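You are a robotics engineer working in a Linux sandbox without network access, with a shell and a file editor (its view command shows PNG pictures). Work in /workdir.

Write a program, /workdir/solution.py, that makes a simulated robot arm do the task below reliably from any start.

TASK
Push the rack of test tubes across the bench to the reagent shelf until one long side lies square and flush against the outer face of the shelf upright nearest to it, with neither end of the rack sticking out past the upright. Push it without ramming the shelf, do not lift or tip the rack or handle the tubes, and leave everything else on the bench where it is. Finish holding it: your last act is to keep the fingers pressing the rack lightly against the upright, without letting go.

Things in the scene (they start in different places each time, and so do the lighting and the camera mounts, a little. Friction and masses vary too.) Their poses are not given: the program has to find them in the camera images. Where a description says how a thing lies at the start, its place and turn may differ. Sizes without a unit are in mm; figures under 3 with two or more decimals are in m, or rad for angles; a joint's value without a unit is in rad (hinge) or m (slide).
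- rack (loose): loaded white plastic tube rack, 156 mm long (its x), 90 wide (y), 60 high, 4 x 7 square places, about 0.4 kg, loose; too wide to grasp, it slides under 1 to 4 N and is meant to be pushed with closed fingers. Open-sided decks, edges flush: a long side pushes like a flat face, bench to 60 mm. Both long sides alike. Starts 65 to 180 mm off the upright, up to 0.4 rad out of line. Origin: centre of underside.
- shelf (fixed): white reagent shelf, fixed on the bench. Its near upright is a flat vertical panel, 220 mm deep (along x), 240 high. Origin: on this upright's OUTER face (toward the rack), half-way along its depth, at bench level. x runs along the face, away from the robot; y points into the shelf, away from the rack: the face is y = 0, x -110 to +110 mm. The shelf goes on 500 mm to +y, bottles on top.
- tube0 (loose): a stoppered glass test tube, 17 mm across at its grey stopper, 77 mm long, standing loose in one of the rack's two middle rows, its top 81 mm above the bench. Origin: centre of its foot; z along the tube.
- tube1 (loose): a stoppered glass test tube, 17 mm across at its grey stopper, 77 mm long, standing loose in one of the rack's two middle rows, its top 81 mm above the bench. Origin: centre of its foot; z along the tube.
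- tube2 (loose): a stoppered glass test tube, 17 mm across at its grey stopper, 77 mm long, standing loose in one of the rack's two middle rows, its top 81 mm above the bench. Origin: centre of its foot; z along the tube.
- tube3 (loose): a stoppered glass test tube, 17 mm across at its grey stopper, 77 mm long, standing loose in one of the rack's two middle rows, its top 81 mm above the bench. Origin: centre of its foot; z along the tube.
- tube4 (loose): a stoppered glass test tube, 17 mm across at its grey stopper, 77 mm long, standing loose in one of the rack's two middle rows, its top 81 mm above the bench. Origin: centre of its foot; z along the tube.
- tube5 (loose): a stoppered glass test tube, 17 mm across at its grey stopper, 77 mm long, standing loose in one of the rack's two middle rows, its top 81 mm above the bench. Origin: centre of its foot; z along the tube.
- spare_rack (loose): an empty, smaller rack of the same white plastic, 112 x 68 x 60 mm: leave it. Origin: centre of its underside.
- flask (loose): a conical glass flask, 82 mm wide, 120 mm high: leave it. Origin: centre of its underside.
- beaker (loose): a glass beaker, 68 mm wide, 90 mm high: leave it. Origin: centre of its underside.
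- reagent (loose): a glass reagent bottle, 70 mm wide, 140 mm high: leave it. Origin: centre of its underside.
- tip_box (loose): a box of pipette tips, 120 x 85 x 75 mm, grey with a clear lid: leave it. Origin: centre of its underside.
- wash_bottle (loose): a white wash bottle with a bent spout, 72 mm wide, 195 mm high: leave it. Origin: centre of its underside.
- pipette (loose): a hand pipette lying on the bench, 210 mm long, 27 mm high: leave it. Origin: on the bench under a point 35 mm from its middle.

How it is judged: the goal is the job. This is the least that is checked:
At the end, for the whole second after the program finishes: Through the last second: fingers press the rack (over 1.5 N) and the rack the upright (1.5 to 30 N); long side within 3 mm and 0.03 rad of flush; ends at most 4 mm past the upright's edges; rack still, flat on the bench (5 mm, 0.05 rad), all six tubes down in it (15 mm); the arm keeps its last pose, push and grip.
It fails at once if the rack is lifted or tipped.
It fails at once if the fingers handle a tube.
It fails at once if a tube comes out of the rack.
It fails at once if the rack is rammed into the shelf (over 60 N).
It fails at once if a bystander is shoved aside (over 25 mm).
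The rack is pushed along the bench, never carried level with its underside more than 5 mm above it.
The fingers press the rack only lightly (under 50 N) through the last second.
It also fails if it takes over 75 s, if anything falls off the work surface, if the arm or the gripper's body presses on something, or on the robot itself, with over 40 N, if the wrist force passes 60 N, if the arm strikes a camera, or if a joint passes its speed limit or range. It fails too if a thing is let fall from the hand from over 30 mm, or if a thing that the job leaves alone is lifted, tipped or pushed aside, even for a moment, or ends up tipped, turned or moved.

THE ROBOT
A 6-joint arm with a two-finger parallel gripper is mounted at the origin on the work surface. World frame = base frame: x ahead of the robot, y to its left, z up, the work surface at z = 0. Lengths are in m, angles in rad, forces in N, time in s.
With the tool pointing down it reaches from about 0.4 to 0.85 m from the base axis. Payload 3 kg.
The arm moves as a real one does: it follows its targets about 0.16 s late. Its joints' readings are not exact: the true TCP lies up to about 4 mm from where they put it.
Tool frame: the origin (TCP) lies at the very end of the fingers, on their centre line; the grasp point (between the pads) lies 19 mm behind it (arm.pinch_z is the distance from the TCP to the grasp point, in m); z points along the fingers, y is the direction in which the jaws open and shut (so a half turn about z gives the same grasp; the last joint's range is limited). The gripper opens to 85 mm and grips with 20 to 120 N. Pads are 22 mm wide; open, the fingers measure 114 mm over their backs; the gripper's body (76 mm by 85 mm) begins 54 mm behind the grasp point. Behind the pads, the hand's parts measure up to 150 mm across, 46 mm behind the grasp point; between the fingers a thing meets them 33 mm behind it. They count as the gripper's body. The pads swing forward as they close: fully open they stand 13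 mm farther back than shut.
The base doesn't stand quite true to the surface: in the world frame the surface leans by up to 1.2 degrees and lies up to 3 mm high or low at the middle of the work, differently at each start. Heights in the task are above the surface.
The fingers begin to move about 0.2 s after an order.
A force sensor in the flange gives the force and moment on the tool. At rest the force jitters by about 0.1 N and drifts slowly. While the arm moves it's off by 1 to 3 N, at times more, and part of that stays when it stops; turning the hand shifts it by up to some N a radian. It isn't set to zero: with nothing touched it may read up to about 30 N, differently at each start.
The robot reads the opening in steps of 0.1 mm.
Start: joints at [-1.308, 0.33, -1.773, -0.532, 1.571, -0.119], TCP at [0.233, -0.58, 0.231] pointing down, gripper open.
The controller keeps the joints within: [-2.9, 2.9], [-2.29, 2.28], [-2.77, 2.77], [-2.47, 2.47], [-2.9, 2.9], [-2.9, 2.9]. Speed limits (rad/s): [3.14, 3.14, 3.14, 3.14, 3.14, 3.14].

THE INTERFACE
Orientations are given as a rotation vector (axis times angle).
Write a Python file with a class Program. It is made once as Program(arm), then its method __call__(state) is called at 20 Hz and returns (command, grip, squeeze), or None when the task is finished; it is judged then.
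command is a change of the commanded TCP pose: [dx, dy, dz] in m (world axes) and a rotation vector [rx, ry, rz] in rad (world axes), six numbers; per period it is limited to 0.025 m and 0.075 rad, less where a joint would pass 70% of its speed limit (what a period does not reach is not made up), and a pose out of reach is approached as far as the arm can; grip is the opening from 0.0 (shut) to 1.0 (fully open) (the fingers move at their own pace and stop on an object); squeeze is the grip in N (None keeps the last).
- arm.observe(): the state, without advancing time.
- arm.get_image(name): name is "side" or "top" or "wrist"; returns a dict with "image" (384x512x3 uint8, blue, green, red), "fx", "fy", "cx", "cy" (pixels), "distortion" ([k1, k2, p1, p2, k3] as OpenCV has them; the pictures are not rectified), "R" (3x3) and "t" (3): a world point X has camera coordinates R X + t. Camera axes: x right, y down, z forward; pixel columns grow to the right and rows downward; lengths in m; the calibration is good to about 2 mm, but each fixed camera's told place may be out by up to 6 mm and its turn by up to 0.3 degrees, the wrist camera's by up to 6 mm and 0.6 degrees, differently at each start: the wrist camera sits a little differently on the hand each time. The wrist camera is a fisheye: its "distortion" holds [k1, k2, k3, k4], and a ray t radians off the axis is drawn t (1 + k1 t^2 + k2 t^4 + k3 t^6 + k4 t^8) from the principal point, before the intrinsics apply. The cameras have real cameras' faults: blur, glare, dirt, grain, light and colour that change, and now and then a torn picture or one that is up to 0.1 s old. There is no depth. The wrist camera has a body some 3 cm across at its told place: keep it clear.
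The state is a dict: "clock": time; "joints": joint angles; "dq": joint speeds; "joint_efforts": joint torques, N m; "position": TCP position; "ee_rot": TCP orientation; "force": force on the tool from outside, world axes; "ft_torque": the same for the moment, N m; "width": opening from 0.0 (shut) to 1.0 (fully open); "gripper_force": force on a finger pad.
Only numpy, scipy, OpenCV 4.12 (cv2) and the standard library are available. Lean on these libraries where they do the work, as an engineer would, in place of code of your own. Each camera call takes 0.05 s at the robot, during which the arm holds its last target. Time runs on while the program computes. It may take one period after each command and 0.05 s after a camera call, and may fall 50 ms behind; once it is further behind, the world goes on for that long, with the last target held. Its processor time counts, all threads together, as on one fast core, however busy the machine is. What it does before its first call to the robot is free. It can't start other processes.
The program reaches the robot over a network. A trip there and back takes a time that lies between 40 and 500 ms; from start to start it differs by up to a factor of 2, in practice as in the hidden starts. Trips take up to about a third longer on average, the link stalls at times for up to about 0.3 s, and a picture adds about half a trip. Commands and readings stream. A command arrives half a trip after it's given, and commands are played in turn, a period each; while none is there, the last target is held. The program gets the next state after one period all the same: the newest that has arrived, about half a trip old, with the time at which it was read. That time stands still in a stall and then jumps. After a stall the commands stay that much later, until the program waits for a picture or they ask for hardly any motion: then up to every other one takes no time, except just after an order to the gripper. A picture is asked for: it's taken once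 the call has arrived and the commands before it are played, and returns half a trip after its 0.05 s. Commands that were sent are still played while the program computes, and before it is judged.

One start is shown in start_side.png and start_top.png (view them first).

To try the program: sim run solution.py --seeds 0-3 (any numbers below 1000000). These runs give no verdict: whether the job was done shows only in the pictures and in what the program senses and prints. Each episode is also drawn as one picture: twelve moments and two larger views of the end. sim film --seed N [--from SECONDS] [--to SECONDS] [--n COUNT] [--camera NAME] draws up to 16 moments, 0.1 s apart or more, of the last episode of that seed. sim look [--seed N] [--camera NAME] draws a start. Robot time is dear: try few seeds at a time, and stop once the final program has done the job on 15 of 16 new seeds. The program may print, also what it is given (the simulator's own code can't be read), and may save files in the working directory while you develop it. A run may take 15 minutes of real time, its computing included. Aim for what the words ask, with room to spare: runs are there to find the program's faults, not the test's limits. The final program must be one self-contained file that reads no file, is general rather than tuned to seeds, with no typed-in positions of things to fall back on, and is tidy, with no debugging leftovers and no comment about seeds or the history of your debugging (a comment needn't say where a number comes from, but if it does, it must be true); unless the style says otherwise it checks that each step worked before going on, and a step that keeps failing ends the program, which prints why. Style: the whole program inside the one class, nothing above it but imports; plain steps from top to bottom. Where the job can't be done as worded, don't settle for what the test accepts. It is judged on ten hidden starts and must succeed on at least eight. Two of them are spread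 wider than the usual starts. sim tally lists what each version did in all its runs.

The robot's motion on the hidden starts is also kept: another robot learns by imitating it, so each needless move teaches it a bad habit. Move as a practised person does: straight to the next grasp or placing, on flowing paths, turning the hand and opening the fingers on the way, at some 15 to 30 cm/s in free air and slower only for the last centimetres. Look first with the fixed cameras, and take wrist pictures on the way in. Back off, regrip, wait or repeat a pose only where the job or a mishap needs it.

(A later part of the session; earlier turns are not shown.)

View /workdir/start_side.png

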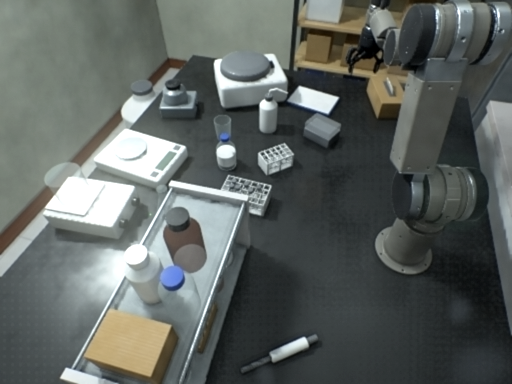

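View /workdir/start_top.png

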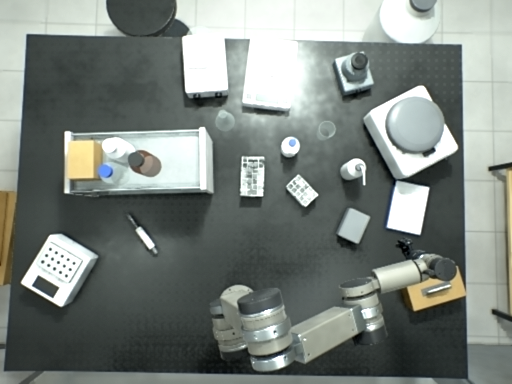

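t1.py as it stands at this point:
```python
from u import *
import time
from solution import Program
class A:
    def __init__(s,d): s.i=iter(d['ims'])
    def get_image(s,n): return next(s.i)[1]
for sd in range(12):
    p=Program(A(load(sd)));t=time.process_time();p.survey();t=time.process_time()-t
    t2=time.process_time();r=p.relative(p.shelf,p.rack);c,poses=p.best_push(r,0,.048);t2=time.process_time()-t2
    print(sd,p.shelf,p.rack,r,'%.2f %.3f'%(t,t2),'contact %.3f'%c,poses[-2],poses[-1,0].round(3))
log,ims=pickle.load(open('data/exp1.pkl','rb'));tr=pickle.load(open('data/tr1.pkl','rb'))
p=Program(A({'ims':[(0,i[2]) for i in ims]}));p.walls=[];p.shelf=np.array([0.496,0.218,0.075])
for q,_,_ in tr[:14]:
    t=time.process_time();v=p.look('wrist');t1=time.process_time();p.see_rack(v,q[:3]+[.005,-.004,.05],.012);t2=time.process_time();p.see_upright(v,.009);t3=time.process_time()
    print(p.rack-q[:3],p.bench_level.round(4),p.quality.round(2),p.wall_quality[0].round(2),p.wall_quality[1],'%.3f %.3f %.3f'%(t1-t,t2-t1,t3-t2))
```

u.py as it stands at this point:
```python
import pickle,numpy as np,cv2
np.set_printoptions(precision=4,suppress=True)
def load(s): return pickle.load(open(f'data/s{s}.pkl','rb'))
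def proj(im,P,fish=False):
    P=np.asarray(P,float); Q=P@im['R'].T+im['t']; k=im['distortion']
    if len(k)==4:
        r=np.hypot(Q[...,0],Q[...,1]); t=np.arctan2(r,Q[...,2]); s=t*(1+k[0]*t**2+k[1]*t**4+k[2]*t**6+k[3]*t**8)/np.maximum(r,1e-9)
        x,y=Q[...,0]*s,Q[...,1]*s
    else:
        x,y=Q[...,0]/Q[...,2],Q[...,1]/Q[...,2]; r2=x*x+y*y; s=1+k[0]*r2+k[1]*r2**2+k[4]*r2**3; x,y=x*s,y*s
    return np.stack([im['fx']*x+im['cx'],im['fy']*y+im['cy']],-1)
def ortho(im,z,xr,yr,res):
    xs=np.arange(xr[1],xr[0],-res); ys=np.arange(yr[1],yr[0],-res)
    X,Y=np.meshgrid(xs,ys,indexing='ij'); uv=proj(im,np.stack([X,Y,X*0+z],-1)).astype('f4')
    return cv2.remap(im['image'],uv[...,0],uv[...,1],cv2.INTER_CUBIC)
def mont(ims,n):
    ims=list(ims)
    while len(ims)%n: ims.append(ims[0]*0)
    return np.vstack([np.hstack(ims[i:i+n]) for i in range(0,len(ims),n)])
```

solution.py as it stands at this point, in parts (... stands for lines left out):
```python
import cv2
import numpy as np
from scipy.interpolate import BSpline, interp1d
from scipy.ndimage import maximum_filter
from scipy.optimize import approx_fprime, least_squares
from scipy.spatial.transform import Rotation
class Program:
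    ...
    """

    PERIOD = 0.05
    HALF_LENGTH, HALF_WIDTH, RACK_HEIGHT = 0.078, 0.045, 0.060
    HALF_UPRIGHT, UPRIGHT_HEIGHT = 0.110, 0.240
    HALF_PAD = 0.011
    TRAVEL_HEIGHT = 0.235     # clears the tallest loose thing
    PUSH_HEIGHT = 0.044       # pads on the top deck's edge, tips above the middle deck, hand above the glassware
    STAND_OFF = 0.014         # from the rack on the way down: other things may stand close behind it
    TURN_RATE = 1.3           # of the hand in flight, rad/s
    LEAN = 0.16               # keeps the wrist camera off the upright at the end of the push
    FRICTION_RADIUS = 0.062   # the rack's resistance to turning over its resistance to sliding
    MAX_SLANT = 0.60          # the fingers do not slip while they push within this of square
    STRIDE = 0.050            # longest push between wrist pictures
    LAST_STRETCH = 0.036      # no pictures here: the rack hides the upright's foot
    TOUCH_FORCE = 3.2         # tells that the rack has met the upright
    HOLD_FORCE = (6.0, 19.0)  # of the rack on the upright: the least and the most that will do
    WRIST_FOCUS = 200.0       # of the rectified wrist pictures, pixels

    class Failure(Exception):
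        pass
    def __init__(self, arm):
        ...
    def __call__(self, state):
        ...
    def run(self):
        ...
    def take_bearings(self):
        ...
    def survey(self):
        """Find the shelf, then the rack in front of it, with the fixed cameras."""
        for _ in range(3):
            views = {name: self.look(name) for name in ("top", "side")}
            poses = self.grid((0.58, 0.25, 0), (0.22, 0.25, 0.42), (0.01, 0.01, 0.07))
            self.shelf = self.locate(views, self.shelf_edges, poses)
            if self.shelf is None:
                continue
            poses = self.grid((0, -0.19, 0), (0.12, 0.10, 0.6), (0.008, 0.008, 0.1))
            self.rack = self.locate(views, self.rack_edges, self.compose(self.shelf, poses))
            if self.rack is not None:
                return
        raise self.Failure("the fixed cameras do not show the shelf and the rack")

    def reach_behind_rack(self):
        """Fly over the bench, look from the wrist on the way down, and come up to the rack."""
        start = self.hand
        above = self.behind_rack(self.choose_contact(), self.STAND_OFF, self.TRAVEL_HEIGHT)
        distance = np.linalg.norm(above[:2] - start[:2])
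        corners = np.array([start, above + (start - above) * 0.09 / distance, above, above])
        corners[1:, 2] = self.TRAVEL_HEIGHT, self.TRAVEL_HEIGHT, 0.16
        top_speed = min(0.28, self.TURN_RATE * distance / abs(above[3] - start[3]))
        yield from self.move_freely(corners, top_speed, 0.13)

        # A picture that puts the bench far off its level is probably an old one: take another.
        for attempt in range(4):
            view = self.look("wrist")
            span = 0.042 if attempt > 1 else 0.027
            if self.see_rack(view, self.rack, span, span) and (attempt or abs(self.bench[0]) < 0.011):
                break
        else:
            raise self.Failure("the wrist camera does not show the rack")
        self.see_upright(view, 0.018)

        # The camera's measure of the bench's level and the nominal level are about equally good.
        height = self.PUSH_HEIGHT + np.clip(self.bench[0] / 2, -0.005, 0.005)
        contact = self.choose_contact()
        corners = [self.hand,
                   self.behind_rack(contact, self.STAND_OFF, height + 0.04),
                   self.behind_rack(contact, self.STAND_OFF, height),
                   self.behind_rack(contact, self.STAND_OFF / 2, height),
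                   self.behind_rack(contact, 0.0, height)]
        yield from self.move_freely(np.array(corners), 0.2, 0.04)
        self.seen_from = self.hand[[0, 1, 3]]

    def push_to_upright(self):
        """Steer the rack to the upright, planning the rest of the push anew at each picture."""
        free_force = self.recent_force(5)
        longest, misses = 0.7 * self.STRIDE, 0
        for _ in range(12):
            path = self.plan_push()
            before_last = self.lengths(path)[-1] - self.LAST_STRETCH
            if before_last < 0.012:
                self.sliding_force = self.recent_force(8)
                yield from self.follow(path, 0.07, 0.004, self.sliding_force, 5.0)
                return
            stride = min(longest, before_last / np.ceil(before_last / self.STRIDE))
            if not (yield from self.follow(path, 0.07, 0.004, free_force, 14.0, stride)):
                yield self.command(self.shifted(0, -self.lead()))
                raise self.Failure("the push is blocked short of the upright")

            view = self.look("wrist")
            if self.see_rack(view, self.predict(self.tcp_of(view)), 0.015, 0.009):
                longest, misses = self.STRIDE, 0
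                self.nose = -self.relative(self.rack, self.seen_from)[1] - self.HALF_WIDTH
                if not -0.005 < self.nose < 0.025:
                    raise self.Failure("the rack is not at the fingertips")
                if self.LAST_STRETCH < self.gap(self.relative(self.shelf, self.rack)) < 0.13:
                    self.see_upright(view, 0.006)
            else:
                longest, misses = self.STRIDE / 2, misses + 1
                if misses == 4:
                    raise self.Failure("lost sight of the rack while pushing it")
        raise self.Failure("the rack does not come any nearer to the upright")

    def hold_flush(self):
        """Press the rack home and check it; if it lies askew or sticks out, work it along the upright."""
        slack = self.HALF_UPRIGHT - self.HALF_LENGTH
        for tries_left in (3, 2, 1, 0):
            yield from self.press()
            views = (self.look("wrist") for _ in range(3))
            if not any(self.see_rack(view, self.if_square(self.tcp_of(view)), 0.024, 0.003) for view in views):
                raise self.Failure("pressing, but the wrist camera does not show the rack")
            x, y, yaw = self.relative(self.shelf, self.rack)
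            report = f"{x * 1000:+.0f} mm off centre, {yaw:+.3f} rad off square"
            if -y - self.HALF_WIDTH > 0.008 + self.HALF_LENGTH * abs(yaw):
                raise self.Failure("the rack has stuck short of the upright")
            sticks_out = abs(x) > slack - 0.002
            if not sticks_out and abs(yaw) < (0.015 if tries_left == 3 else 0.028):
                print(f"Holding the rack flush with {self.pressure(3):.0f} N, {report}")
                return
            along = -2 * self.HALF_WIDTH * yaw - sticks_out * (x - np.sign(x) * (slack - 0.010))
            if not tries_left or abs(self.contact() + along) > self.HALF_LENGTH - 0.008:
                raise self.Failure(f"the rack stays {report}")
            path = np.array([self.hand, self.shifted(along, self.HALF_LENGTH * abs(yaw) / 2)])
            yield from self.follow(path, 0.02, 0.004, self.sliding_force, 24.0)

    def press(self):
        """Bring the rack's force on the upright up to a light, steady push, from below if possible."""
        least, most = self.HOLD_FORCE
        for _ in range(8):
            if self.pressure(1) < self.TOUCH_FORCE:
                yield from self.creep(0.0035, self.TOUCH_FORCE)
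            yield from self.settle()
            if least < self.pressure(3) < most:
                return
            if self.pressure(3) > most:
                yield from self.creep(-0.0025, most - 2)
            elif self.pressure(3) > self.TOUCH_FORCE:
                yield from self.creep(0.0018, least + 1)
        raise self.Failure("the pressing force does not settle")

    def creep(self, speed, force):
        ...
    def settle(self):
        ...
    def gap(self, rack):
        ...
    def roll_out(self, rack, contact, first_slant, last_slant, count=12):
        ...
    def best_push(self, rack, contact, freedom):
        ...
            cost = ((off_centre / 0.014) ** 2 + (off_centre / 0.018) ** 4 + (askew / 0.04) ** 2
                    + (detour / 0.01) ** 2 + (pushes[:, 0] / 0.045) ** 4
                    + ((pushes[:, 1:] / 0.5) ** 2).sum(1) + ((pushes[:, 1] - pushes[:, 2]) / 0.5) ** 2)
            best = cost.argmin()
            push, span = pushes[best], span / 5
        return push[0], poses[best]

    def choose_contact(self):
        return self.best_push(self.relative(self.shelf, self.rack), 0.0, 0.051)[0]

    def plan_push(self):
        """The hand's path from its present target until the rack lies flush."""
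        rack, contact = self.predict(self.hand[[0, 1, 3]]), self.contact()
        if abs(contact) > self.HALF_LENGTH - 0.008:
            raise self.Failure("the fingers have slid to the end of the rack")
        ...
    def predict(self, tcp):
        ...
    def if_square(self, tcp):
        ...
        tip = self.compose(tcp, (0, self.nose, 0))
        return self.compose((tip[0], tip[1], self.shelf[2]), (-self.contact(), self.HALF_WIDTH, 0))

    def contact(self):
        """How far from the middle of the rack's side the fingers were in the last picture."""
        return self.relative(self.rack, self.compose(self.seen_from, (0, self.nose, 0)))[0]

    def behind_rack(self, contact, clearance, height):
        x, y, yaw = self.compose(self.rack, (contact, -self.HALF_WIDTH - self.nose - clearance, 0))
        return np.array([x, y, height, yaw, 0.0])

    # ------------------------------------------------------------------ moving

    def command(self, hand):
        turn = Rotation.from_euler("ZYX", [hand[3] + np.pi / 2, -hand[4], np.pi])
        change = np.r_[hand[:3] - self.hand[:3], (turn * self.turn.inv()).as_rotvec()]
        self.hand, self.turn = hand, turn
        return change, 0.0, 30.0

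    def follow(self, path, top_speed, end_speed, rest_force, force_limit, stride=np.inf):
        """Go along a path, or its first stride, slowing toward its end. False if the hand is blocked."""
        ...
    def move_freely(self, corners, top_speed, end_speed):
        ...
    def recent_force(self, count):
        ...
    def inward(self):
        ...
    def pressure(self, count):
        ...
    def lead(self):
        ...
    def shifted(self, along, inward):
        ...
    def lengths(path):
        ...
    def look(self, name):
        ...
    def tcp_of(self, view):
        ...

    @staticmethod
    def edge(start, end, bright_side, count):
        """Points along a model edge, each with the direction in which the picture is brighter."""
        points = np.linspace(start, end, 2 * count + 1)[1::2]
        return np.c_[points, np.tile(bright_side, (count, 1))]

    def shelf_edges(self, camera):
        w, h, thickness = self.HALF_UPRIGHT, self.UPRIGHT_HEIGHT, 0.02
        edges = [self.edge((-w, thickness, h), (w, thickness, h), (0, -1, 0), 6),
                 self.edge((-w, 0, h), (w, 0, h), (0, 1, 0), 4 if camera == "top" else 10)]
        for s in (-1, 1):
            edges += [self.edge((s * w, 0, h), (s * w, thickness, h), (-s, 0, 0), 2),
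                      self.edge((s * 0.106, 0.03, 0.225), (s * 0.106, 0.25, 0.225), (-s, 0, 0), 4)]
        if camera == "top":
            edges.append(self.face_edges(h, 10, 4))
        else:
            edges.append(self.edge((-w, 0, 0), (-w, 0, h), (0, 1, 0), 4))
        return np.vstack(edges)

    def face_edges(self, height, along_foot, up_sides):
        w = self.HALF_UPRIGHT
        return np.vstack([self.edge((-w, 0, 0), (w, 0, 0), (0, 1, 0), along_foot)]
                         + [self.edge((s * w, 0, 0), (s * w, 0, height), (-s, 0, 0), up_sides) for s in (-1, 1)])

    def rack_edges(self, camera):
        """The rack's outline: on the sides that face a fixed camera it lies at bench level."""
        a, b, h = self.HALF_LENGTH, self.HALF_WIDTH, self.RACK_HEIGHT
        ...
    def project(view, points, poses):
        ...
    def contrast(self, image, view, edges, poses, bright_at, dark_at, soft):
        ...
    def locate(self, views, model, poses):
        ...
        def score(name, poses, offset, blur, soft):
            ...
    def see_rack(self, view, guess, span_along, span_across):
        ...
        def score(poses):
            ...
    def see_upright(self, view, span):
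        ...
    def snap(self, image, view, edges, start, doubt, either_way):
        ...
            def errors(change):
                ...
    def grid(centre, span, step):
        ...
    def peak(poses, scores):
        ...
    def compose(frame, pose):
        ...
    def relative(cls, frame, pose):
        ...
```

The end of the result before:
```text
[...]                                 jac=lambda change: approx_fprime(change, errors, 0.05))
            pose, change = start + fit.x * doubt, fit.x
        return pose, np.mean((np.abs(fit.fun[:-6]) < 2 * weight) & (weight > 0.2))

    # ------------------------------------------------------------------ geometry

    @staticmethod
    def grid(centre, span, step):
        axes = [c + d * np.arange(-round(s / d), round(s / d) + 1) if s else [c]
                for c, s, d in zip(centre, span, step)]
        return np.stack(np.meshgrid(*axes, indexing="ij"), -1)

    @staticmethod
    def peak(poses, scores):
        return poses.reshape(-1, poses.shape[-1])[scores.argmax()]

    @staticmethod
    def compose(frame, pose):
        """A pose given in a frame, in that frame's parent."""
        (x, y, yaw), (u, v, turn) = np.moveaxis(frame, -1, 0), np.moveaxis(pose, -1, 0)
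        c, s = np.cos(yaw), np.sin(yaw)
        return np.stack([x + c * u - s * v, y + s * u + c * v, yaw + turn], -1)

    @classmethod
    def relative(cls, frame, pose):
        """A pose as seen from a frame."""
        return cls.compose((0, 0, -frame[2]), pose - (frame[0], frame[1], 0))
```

```bash
cd /workdir; python3 - <<'E'
s=open('solution.py').read()
def r(a,b):
    global s
    assert a in s,a
    s=s.replace(a,b)
r("# pads on the top deck's edge, tips above the middle deck, hand above the glassware","# the pads bear on the top deck's edge and the tips clear the middle deck")
r("# the fingers do not slip while they push within this of square","# how far from square the fingers may push without much slip")
r("# no pictures here: the rack hides the upright's foot","# pushed without pictures: here the rack begins to hide the upright's foot")
r('''"""Find the shelf, then the rack in front of it, with the fixed cameras."""''','''"""With the fixed cameras, search the bench for the shelf, then the space before its upright for the rack."""''')
r("        # A picture that puts the bench far off its level is probably an old one: take another.\n","        # A picture that puts the bench far off its level may be an old one: take another.\n        surveyed = self.rack\n")
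r("        self.see_upright(view, 0.018)\n","        self.shelf = self.shelf + np.r_[self.rack[:2] - surveyed[:2], 0]    # the fixed cameras err alike for both\n        self.see_upright(view, 0.018)\n")
r("# The camera's measure of the bench's level and the nominal level are about equally good.","# The bench's measured level and its nominal level may each be a few mm out: average them.")
r("""                yield from self.follow(path, 0.07, 0.004, self.sliding_force, 5.0)
""","""                top_speed = self.PUSH_SPEED if self.shelf_fits else 0.007      # an upright not seen close by is felt for
                yield from self.follow(path, top_speed, self.TOUCH_SPEED, self.sliding_force, 5.0)
""".replace("      # an upright not seen close by is felt for","    # feel for an upright not seen close by"))
r("self.follow(path, 0.07, 0.004, free_force, 14.0, stride)","self.follow(path, self.PUSH_SPEED, self.TOUCH_SPEED, free_force, 18.0, stride)")
r("self.follow(path, 0.02, 0.004,","self.follow(path, 0.02, self.TOUCH_SPEED,")
r("self.creep(0.0035, self.TOUCH_FORCE)","self.creep(self.TOUCH_SPEED, self.TOUCH_FORCE)")
r("    TURN_RATE =","    TRAVEL_SPEED, PUSH_SPEED, TOUCH_SPEED = 0.28, 0.07, 0.0037\n    TURN_RATE =")
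r("min(0.28, self.TURN_RATE","min(self.TRAVEL_SPEED, self.TURN_RATE")
r("    def choose_contact(self):\n",'    def choose_contact(self):\n        """How far from the middle of the rack\'s side to set the fingers."""\n')
r("    def behind_rack(self, contact, clearance, height):\n",'    def behind_rack(self, contact, clearance, height):\n        """The hand\'s pose, upright and facing the rack\'s free long side."""\n')
r("    def command(self, hand):\n",'    def command(self, hand):\n        """The order that takes the target to a new hand pose, with the fingers shut."""\n')
r("    def shelf_edges(self, camera):\n",'    def shelf_edges(self, camera):\n        """The upright\'s top, the rails behind it, and those of its other edges that a fixed camera sees."""\n')
r("    def face_edges(self, height, along_foot, up_sides):\n",'    def face_edges(self, height, along_foot, up_sides):\n        """The foot and the two sides of the upright\'s outer face."""\n')
open('solution.py','w').write(s)
E
awk 'length>120{print FNR": "length}' solution.py; OMP_NUM_THREADS=1 python3 t1.py 2>&1 | head -12 | cut -c1-100; md5sum solution.py; sim run solution.py --seeds 100-103
cat > fin.py <<'E'
from u import *
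import sys,glob
out=[]
for sd in sys.argv[1:]:
    f=sorted(glob.glob(f'pics/film_*_{sd}.png'),key=lambda p:int(p.split('_')[1]))[-1];im=cv2.imread(f)
    a,b=[cv2.cvtColor(cv2.resize(x[20:170,50:250],(500,375),interpolation=cv2.INTER_CUBIC),cv2.COLOR_BGR2GRAY) for x in (im[:225,:300],im[450:675,900:])]
    o=np.hstack([cv2.resize(im[675+100:675+350,130:463],(500,375)),cv2.resize(im[675+70:675+310,730:1050],(500,375)),np.dstack([b,b,a])])
    cv2.putText(o,sd,(5,25),0,.8,(0,255,255),2);out.append(o)
cv2.imwrite('m.png',np.vstack(out))
E
python3 fin.py 100 101 102 103
```

View /workdir/m.png

```text
0 [ 0.558  0.216 -0.155] [0.5764 0.0636 0.03  ] [ 0.0417 -0.1477  0.185 ] 0.67 0.010 contact 0.005 [
1 [0.518 0.314 0.11 ] [0.5238 0.1234 0.065 ] [-0.0151 -0.19   -0.045 ] 0.52 0.011 contact -0.002 [-0
2 [ 0.554  0.262 -0.14 ] [ 0.5467  0.0974 -0.48  ] [ 0.0157 -0.164  -0.34  ] 0.51 0.008 contact 0.02
3 [0.498 0.216 0.085] [ 0.5547 -0.0018 -0.245 ] [ 0.038  -0.2218 -0.33  ] 0.50 0.008 contact 0.024 [
4 [ 0.51   0.254 -0.125] [ 0.4953  0.0625 -0.4   ] [ 0.0092 -0.1918 -0.275 ] 0.53 0.011 contact 0.01
5 [ 0.612  0.3   -0.1  ] [ 0.5465  0.1118 -0.445 ] [-0.0464 -0.1938 -0.345 ] 0.58 0.011 contact 0.00
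6 [ 0.522  0.242 -0.045] [ 0.5745  0.0673 -0.175 ] [ 0.0603 -0.1722 -0.13  ] 0.56 0.011 contact 0.02
7 [ 0.592  0.192 -0.095] [0.5598 0.0442 0.175 ] [-0.018  -0.1502  0.27  ] 0.56 0.010 contact -0.022 
8 [0.452 0.208 0.085] [ 0.5113  0.0207 -0.02  ] [ 0.0432 -0.1916 -0.105 ] 0.55 0.008 contact 0.018 [
9 [0.586 0.25  0.055] [0.6298 0.108  0.4   ] [ 0.0359 -0.1442  0.345 ] 0.56 0.009 contact -0.006 [ 0
10 [ 0.614  0.272 -0.125] [0.5943 0.0606 0.175 ] [ 0.0068 -0.2122  0.3   ] 0.60 0.011 contact -0.013
11 [ 0.51   0.332 -0.14 ] [ 0.4474  0.1959 -0.425 ] [-0.043  -0.1435 -0.285 ] 0.58 0.009 contact 0.0
254d886f8d6ab13e5436fc6fce934716  solution.py
seed 100: ran (11.01 s, 0.41 s of it while the program computed)
  peaks (forces smoothed over 0.04 s; joint_speed as a share of its limit): {'wrist_N': 10.47, 'joint_speed': 0.23}
  printed:
    Holding the rack flush with 9 N, +19 mm off centre, +0.003 rad off square
seed 101: ran (10.57 s, 0.31 s of it while the program computed)
  peaks (forces smoothed over 0.04 s; joint_speed as a share of its limit): {'wrist_N': 10.35, 'joint_speed': 0.24}
  printed:
    Holding the rack flush with 8 N, -1 mm off centre, -0.005 rad off square
seed 102: ran (10.99 s, 0.34 s of it while the program computed)
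  peaks (forces smoothed over 0.04 s; joint_speed as a share of its limit): {'wrist_N': 9.24, 'joint_speed': 0.2}
  printed:
    Holding the rack flush with 8 N, +6 mm off centre, +0.001 rad off square
seed 103: ran (11.52 s, 0.4 s of it while the program computed)
  peaks (forces smoothed over 0.04 s; joint_speed as a share of its limit): {'wrist_N': 10.18, 'joint_speed': 0.29}
  printed:
    Holding the rack flush with 9 N, +12 mm off centre, -0.002 rad off square
seed 100 drawn, picture: /workdir/pics/film_35_100.png
seed 101 drawn, picture: /workdir/pics/film_35_101.png
seed 102 drawn, picture: /workdir/pics/film_35_102.png
seed 103 drawn, picture: /workdir/pics/film_35_103.png
4 run
```

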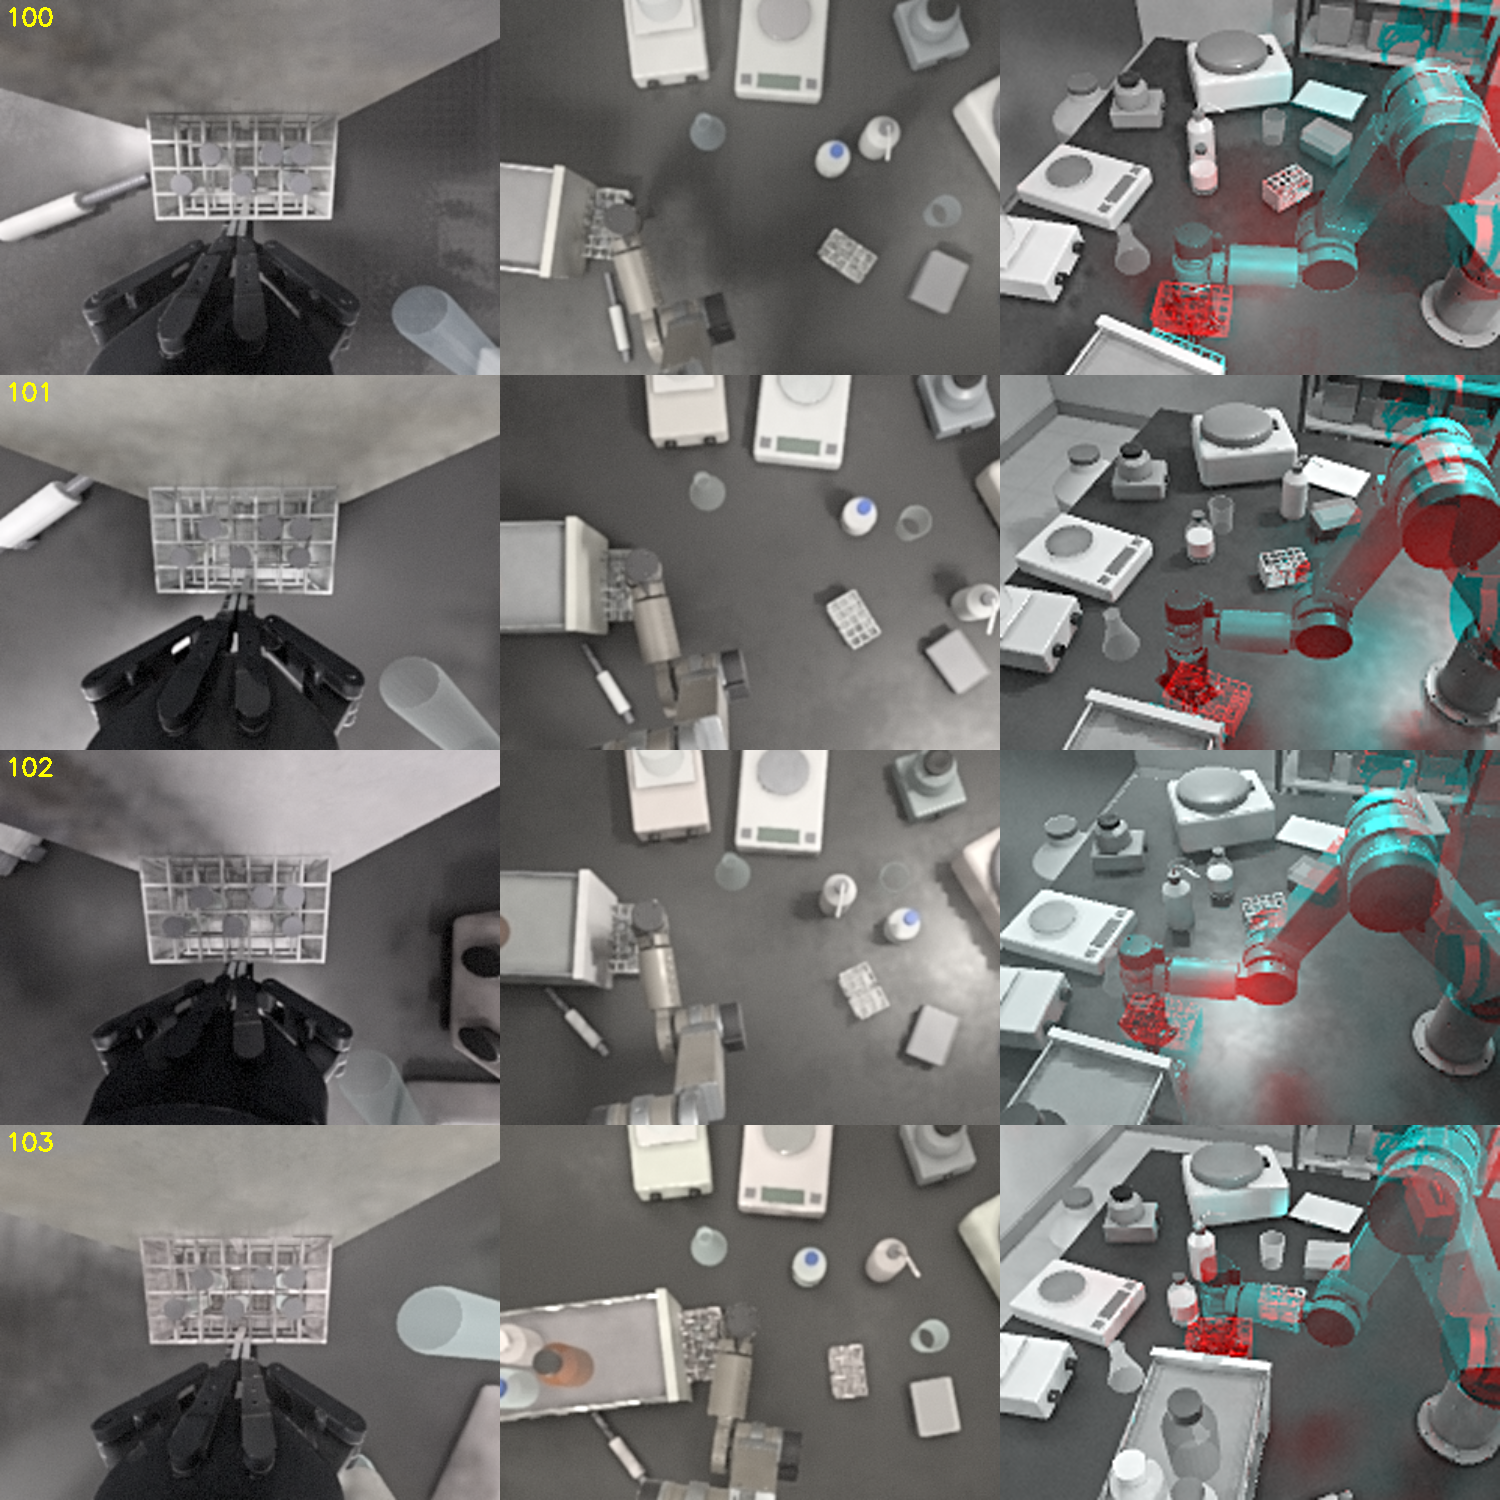

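```bash
cd /workdir; sed -i 's/x\[20:170,50:250\]/x[37:225,30:280]/' fin.py; sim run solution.py --seeds 104-107 | grep -v drawn; sim run solution.py --seeds 108-109 | grep -v drawn; python3 fin.py 100 104 105 106 107 108 109; python3 -c "
import cv2;i=cv2.imread('m.png');cv2.imwrite('m.png',cv2.resize(i,None,fx=.8,fy=.8,interpolation=cv2.INTER_AREA))"
```

View /workdir/m.png

```text
seed 104: ran (9.42 s, 0.29 s of it while the program computed)
  peaks (forces smoothed over 0.04 s; joint_speed as a share of its limit): {'wrist_N': 12.81, 'joint_speed': 0.3}
  printed:
    Holding the rack flush with 9 N, +2 mm off centre, +0.004 rad off square
seed 105: ran (11.04 s, 0.33 s of it while the program computed)
  peaks (forces smoothed over 0.04 s; joint_speed as a share of its limit): {'wrist_N': 8.9, 'joint_speed': 0.21}
  printed:
    Holding the rack flush with 8 N, -7 mm off centre, +0.004 rad off square
seed 106: ran (11.31 s, 0.32 s of it while the program computed)
  peaks (forces smoothed over 0.04 s; joint_speed as a share of its limit): {'wrist_N': 10.36, 'joint_speed': 0.24}
  printed:
    Holding the rack flush with 9 N, +12 mm off centre, -0.013 rad off square
seed 107: ran (12.28 s, 0.24 s of it while the program computed)
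  peaks (forces smoothed over 0.04 s; joint_speed as a share of its limit): {'wrist_N': 11.22, 'joint_speed': 0.27}
  printed:
    Holding the rack flush with 9 N, -6 mm off centre, +0.006 rad off square
4 run
seed 108: ran (10.76 s, 0.28 s of it while the program computed)
  peaks (forces smoothed over 0.04 s; joint_speed as a share of its limit): {'wrist_N': 9.8, 'joint_speed': 0.29}
  printed:
    Holding the rack flush with 8 N, -10 mm off centre, -0.004 rad off square
seed 109: ran (11.02 s, 0.38 s of it while the program computed)
  peaks (forces smoothed over 0.04 s; joint_speed as a share of its limit): {'wrist_N': 13.57, 'joint_speed': 0.26}
  printed:
    Holding the rack flush with 11 N, +3 mm off centre, +0.000 rad off square
2 run
```

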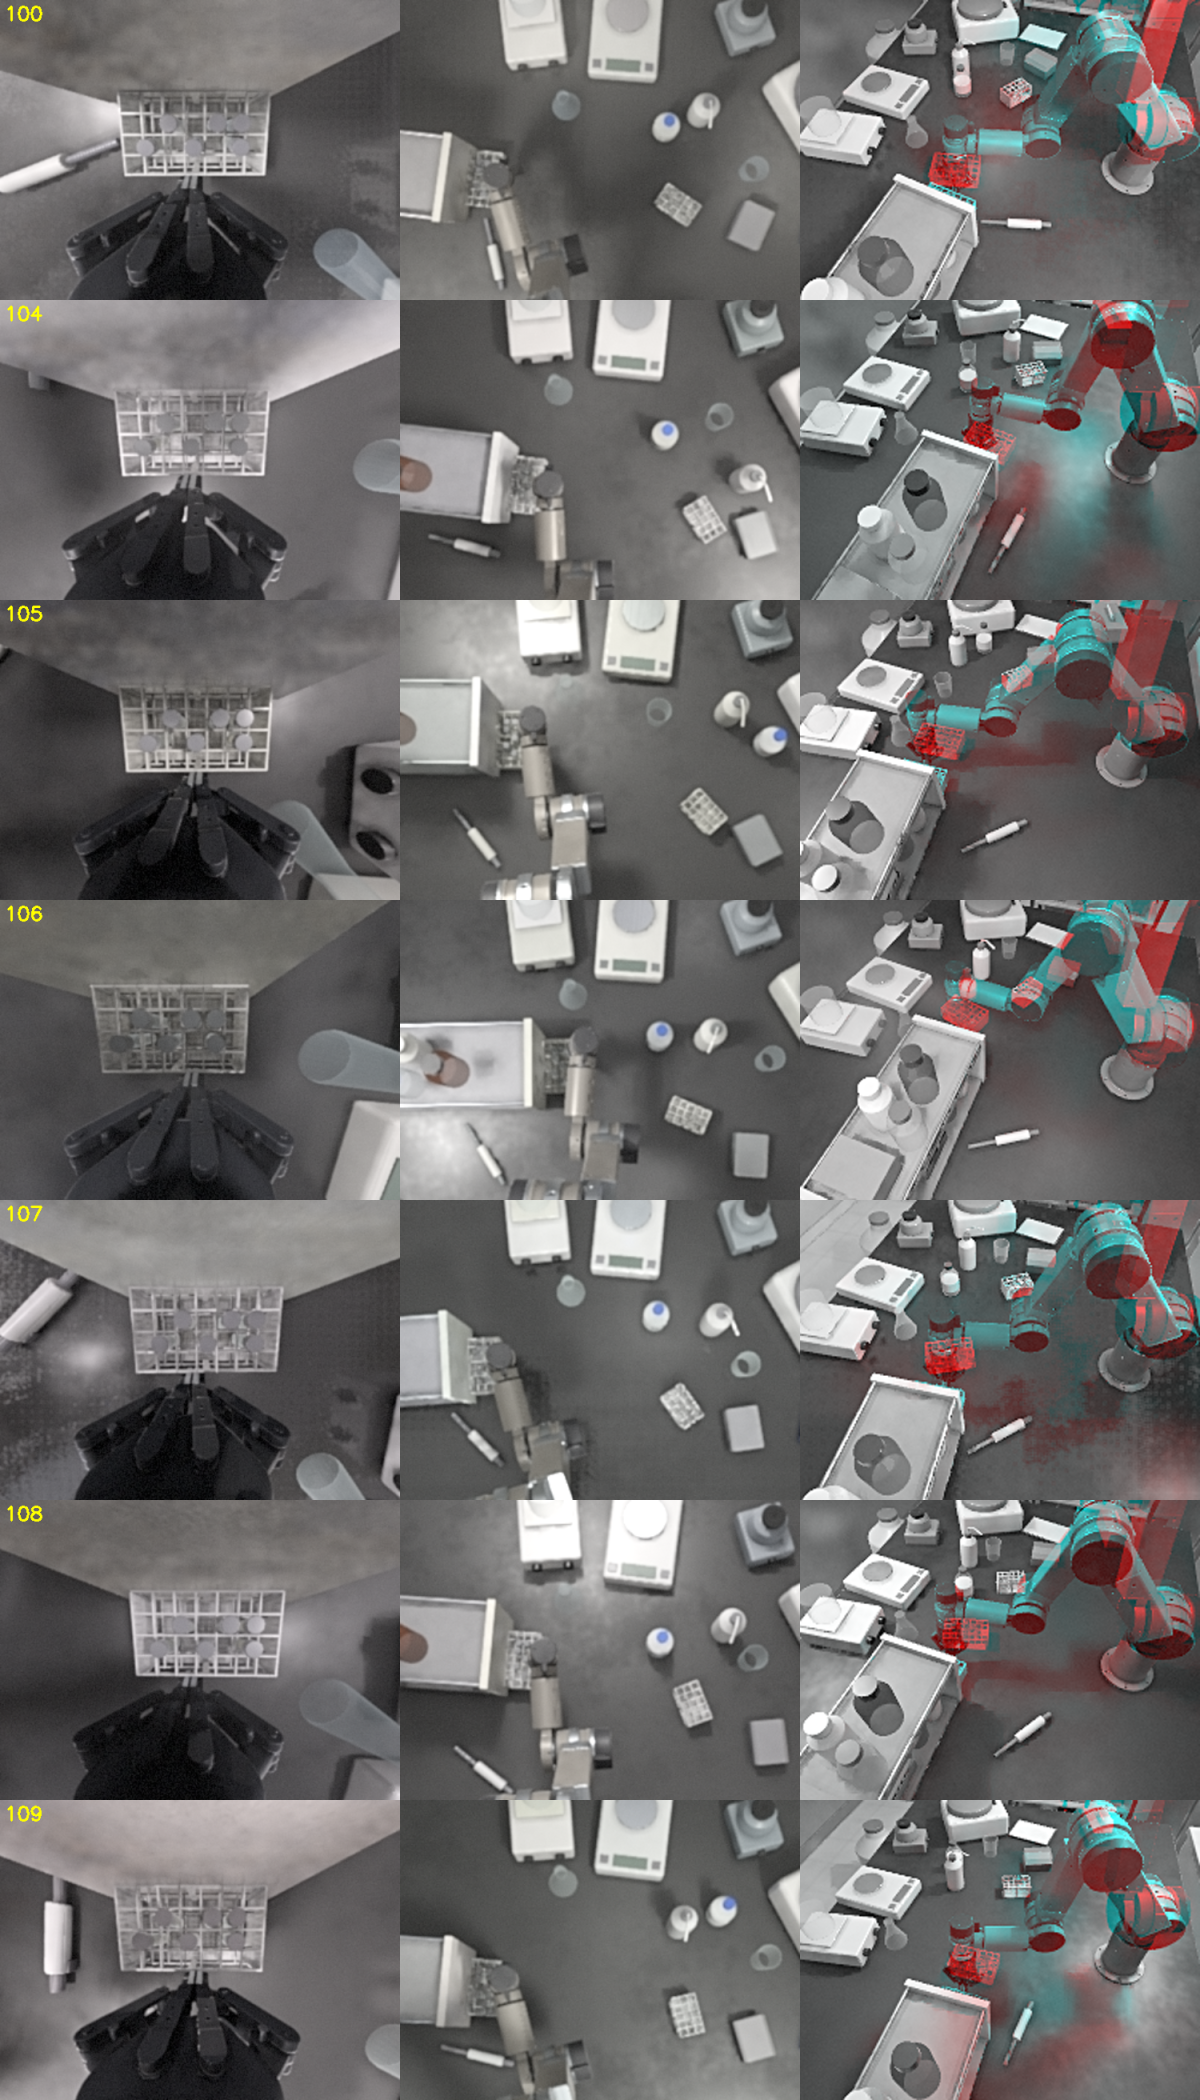

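```bash
cd /workdir; sim run solution.py --seeds 110-112 | grep -v drawn; sim run solution.py --seeds 113-115 | grep -v drawn; python3 fin.py 110 111 112 113 114 115; python3 -c "
import cv2;i=cv2.imread('m.png');cv2.imwrite('m.png',cv2.resize(i,None,fx=.8,fy=.8,interpolation=cv2.INTER_AREA))"; sim film --seed 113 --from 3 --to 9 --n 12 --camera wrist; md5sum solution.py; sim tally
```

View /workdir/m.png

```text
seed 110: ran (9.89 s, 0.4 s of it while the program computed)
  peaks (forces smoothed over 0.04 s; joint_speed as a share of its limit): {'wrist_N': 8.96, 'joint_speed': 0.23}
  printed:
    Holding the rack flush with 7 N, -6 mm off centre, +0.002 rad off square
seed 111: ran (9.9 s, 0.33 s of it while the program computed)
  peaks (forces smoothed over 0.04 s; joint_speed as a share of its limit): {'wrist_N': 10.19, 'joint_speed': 0.28}
  printed:
    Holding the rack flush with 7 N, -9 mm off centre, +0.003 rad off square
seed 112: ran (10.53 s, 0.25 s of it while the program computed)
  peaks (forces smoothed over 0.04 s; joint_speed as a share of its limit): {'wrist_N': 11.04, 'joint_speed': 0.38}
  printed:
    Holding the rack flush with 7 N, -11 mm off centre, -0.000 rad off square
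3 run
seed 113: ran (10.52 s, 0.31 s of it while the program computed)
  peaks (forces smoothed over 0.04 s; joint_speed as a share of its limit): {'wrist_N': 14.14, 'joint_speed': 0.3}
  printed:
    Holding the rack flush with 11 N, -5 mm off centre, +0.004 rad off square
seed 114: ran (10.47 s, 0.3 s of it while the program computed)
  peaks (forces smoothed over 0.04 s; joint_speed as a share of its limit): {'wrist_N': 9.15, 'joint_speed': 0.26}
  printed:
    Holding the rack flush with 8 N, +9 mm off centre, -0.004 rad off square
seed 115: ran (11.31 s, 0.36 s of it while the program computed)
  peaks (forces smoothed over 0.04 s; joint_speed as a share of its limit): {'wrist_N': 12.09, 'joint_speed': 0.31}
  printed:
    Holding the rack flush with 10 N, -8 mm off centre, -0.001 rad off square
3 run
picture: /workdir/pics/part_0_113.png
254d886f8d6ab13e5436fc6fce934716  solution.py
version 1, cap.py: 1 runs, on seeds 0; peak wrist force 0 N, highest fall 0 mm, largest shift of a thing to be left alone 0 mm
version 2, cap.py: 11 runs, on seeds 1-11; peak wrist force 0 N, highest fall 0 mm, largest shift of a thing to be left alone 0 mm
version 3, exp1.py: 1 runs, on seeds 3; peak wrist force 1 N, highest fall 0 mm, largest shift of a thing to be left alone 0 mm
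version 4, dev.py: 1 runs, on seeds 3; peak wrist force 20 N, highest fall 0 mm, largest shift of a thing to be left alone 0 mm
version 5, dev.py: 1 runs, on seeds 3; peak wrist force 10 N, highest fall 0 mm, largest shift of a thing to be left alone 0 mm
version 6, dev.py: 4 runs, on seeds 0,6,9,11; peak wrist force 14 N, highest fall 0 mm, largest shift of a thing to be left alone 0 mm
version 7, dev.py: 4 runs, on seeds 0,5,9,11; peak wrist force 29 N, highest fall 0 mm, largest shift of a thing to be left alone 0 mm
version 8, dev.py: 3 runs, on seeds 7,10-11; peak wrist force 15 N, highest fall 0 mm, largest shift of a thing to be left alone 0 mm
version 9, dev.py: 3 runs, on seeds 20,31,65; peak wrist force 14 N, highest fall 0 mm, largest shift of a thing to be left alone 0 mm
version 10, fault_askew.py: 1 runs, on seeds 6; peak wrist force 9 N, highest fall 0 mm, largest shift of a thing to be left alone 0 mm
version 11, fault_out.py: 1 runs, on seeds 8; peak wrist force 25 N, highest fall 0 mm, largest shift of a thing to be left alone 0 mm
version 12, solution.py as it stands: 16 runs, on seeds 100-115; peak wrist force 14 N, highest fall 0 mm, largest shift of a thing to be left alone 0 mm
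```

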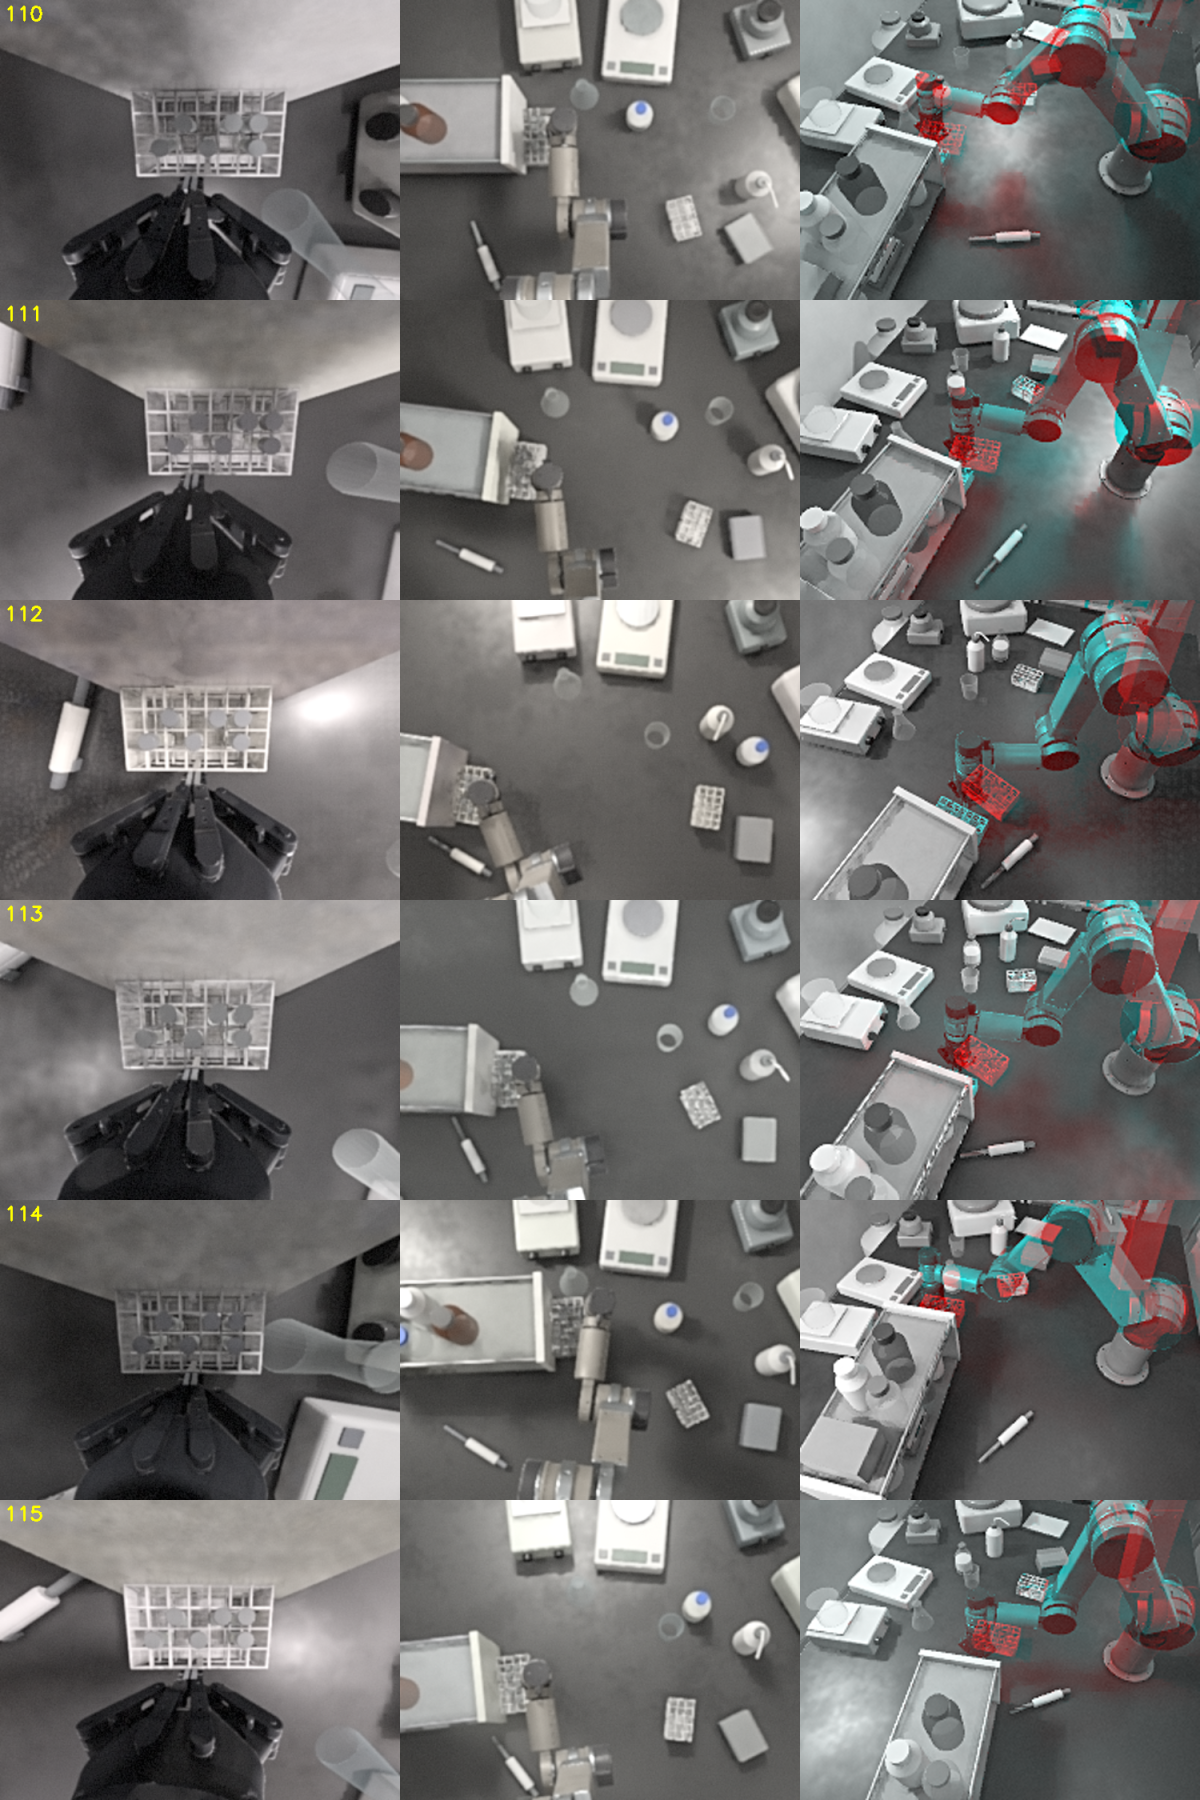

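View /workdir/pics/part_0_113.png

```bash
cd /workdir; grep -n -i "seed\|open(\|pickle\|debug\|print(" solution.py; head -10 solution.py; md5sum solution.py
```

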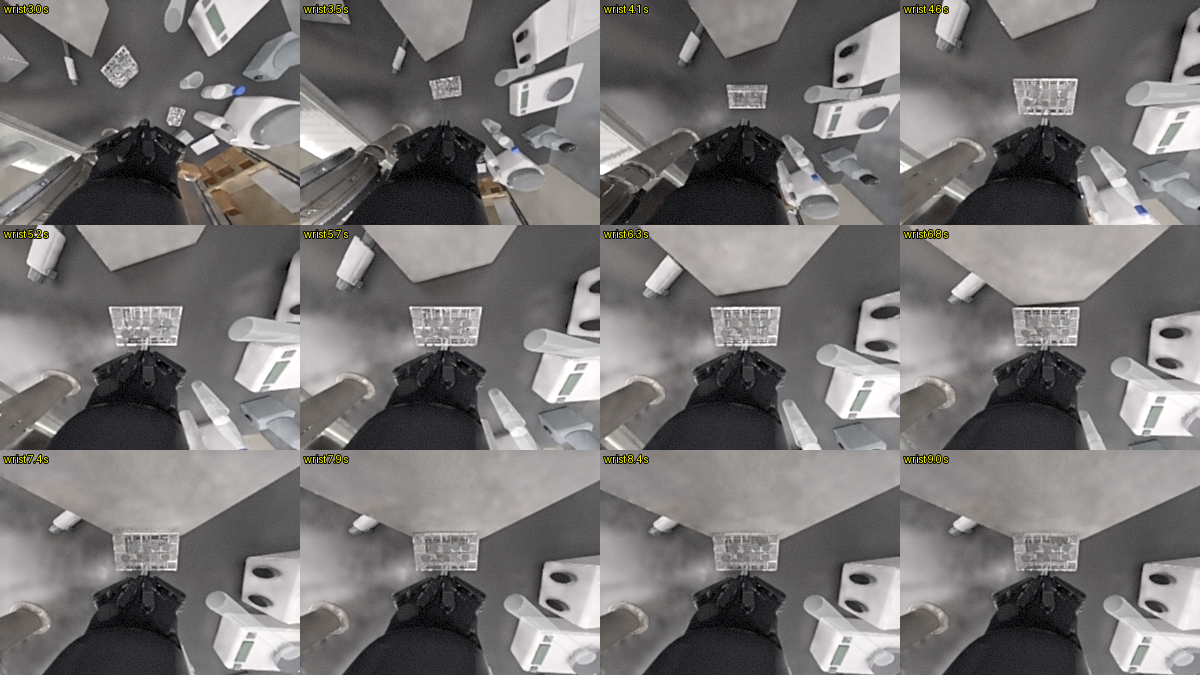

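```text
53:            print("Stopped:", why)
166:                print(f"Holding the rack flush with {self.pressure(3):.0f} N, {report}")
import cv2
import numpy as np
from scipy.interpolate import BSpline, interp1d
from scipy.ndimage import maximum_filter
from scipy.optimize import approx_fprime, least_squares
from scipy.spatial.transform import Rotation


class Program:
    """Push the tube rack flush against the shelf upright with shut fingers, and hold it there.
254d886f8d6ab13e5436fc6fce934716  solution.py
```

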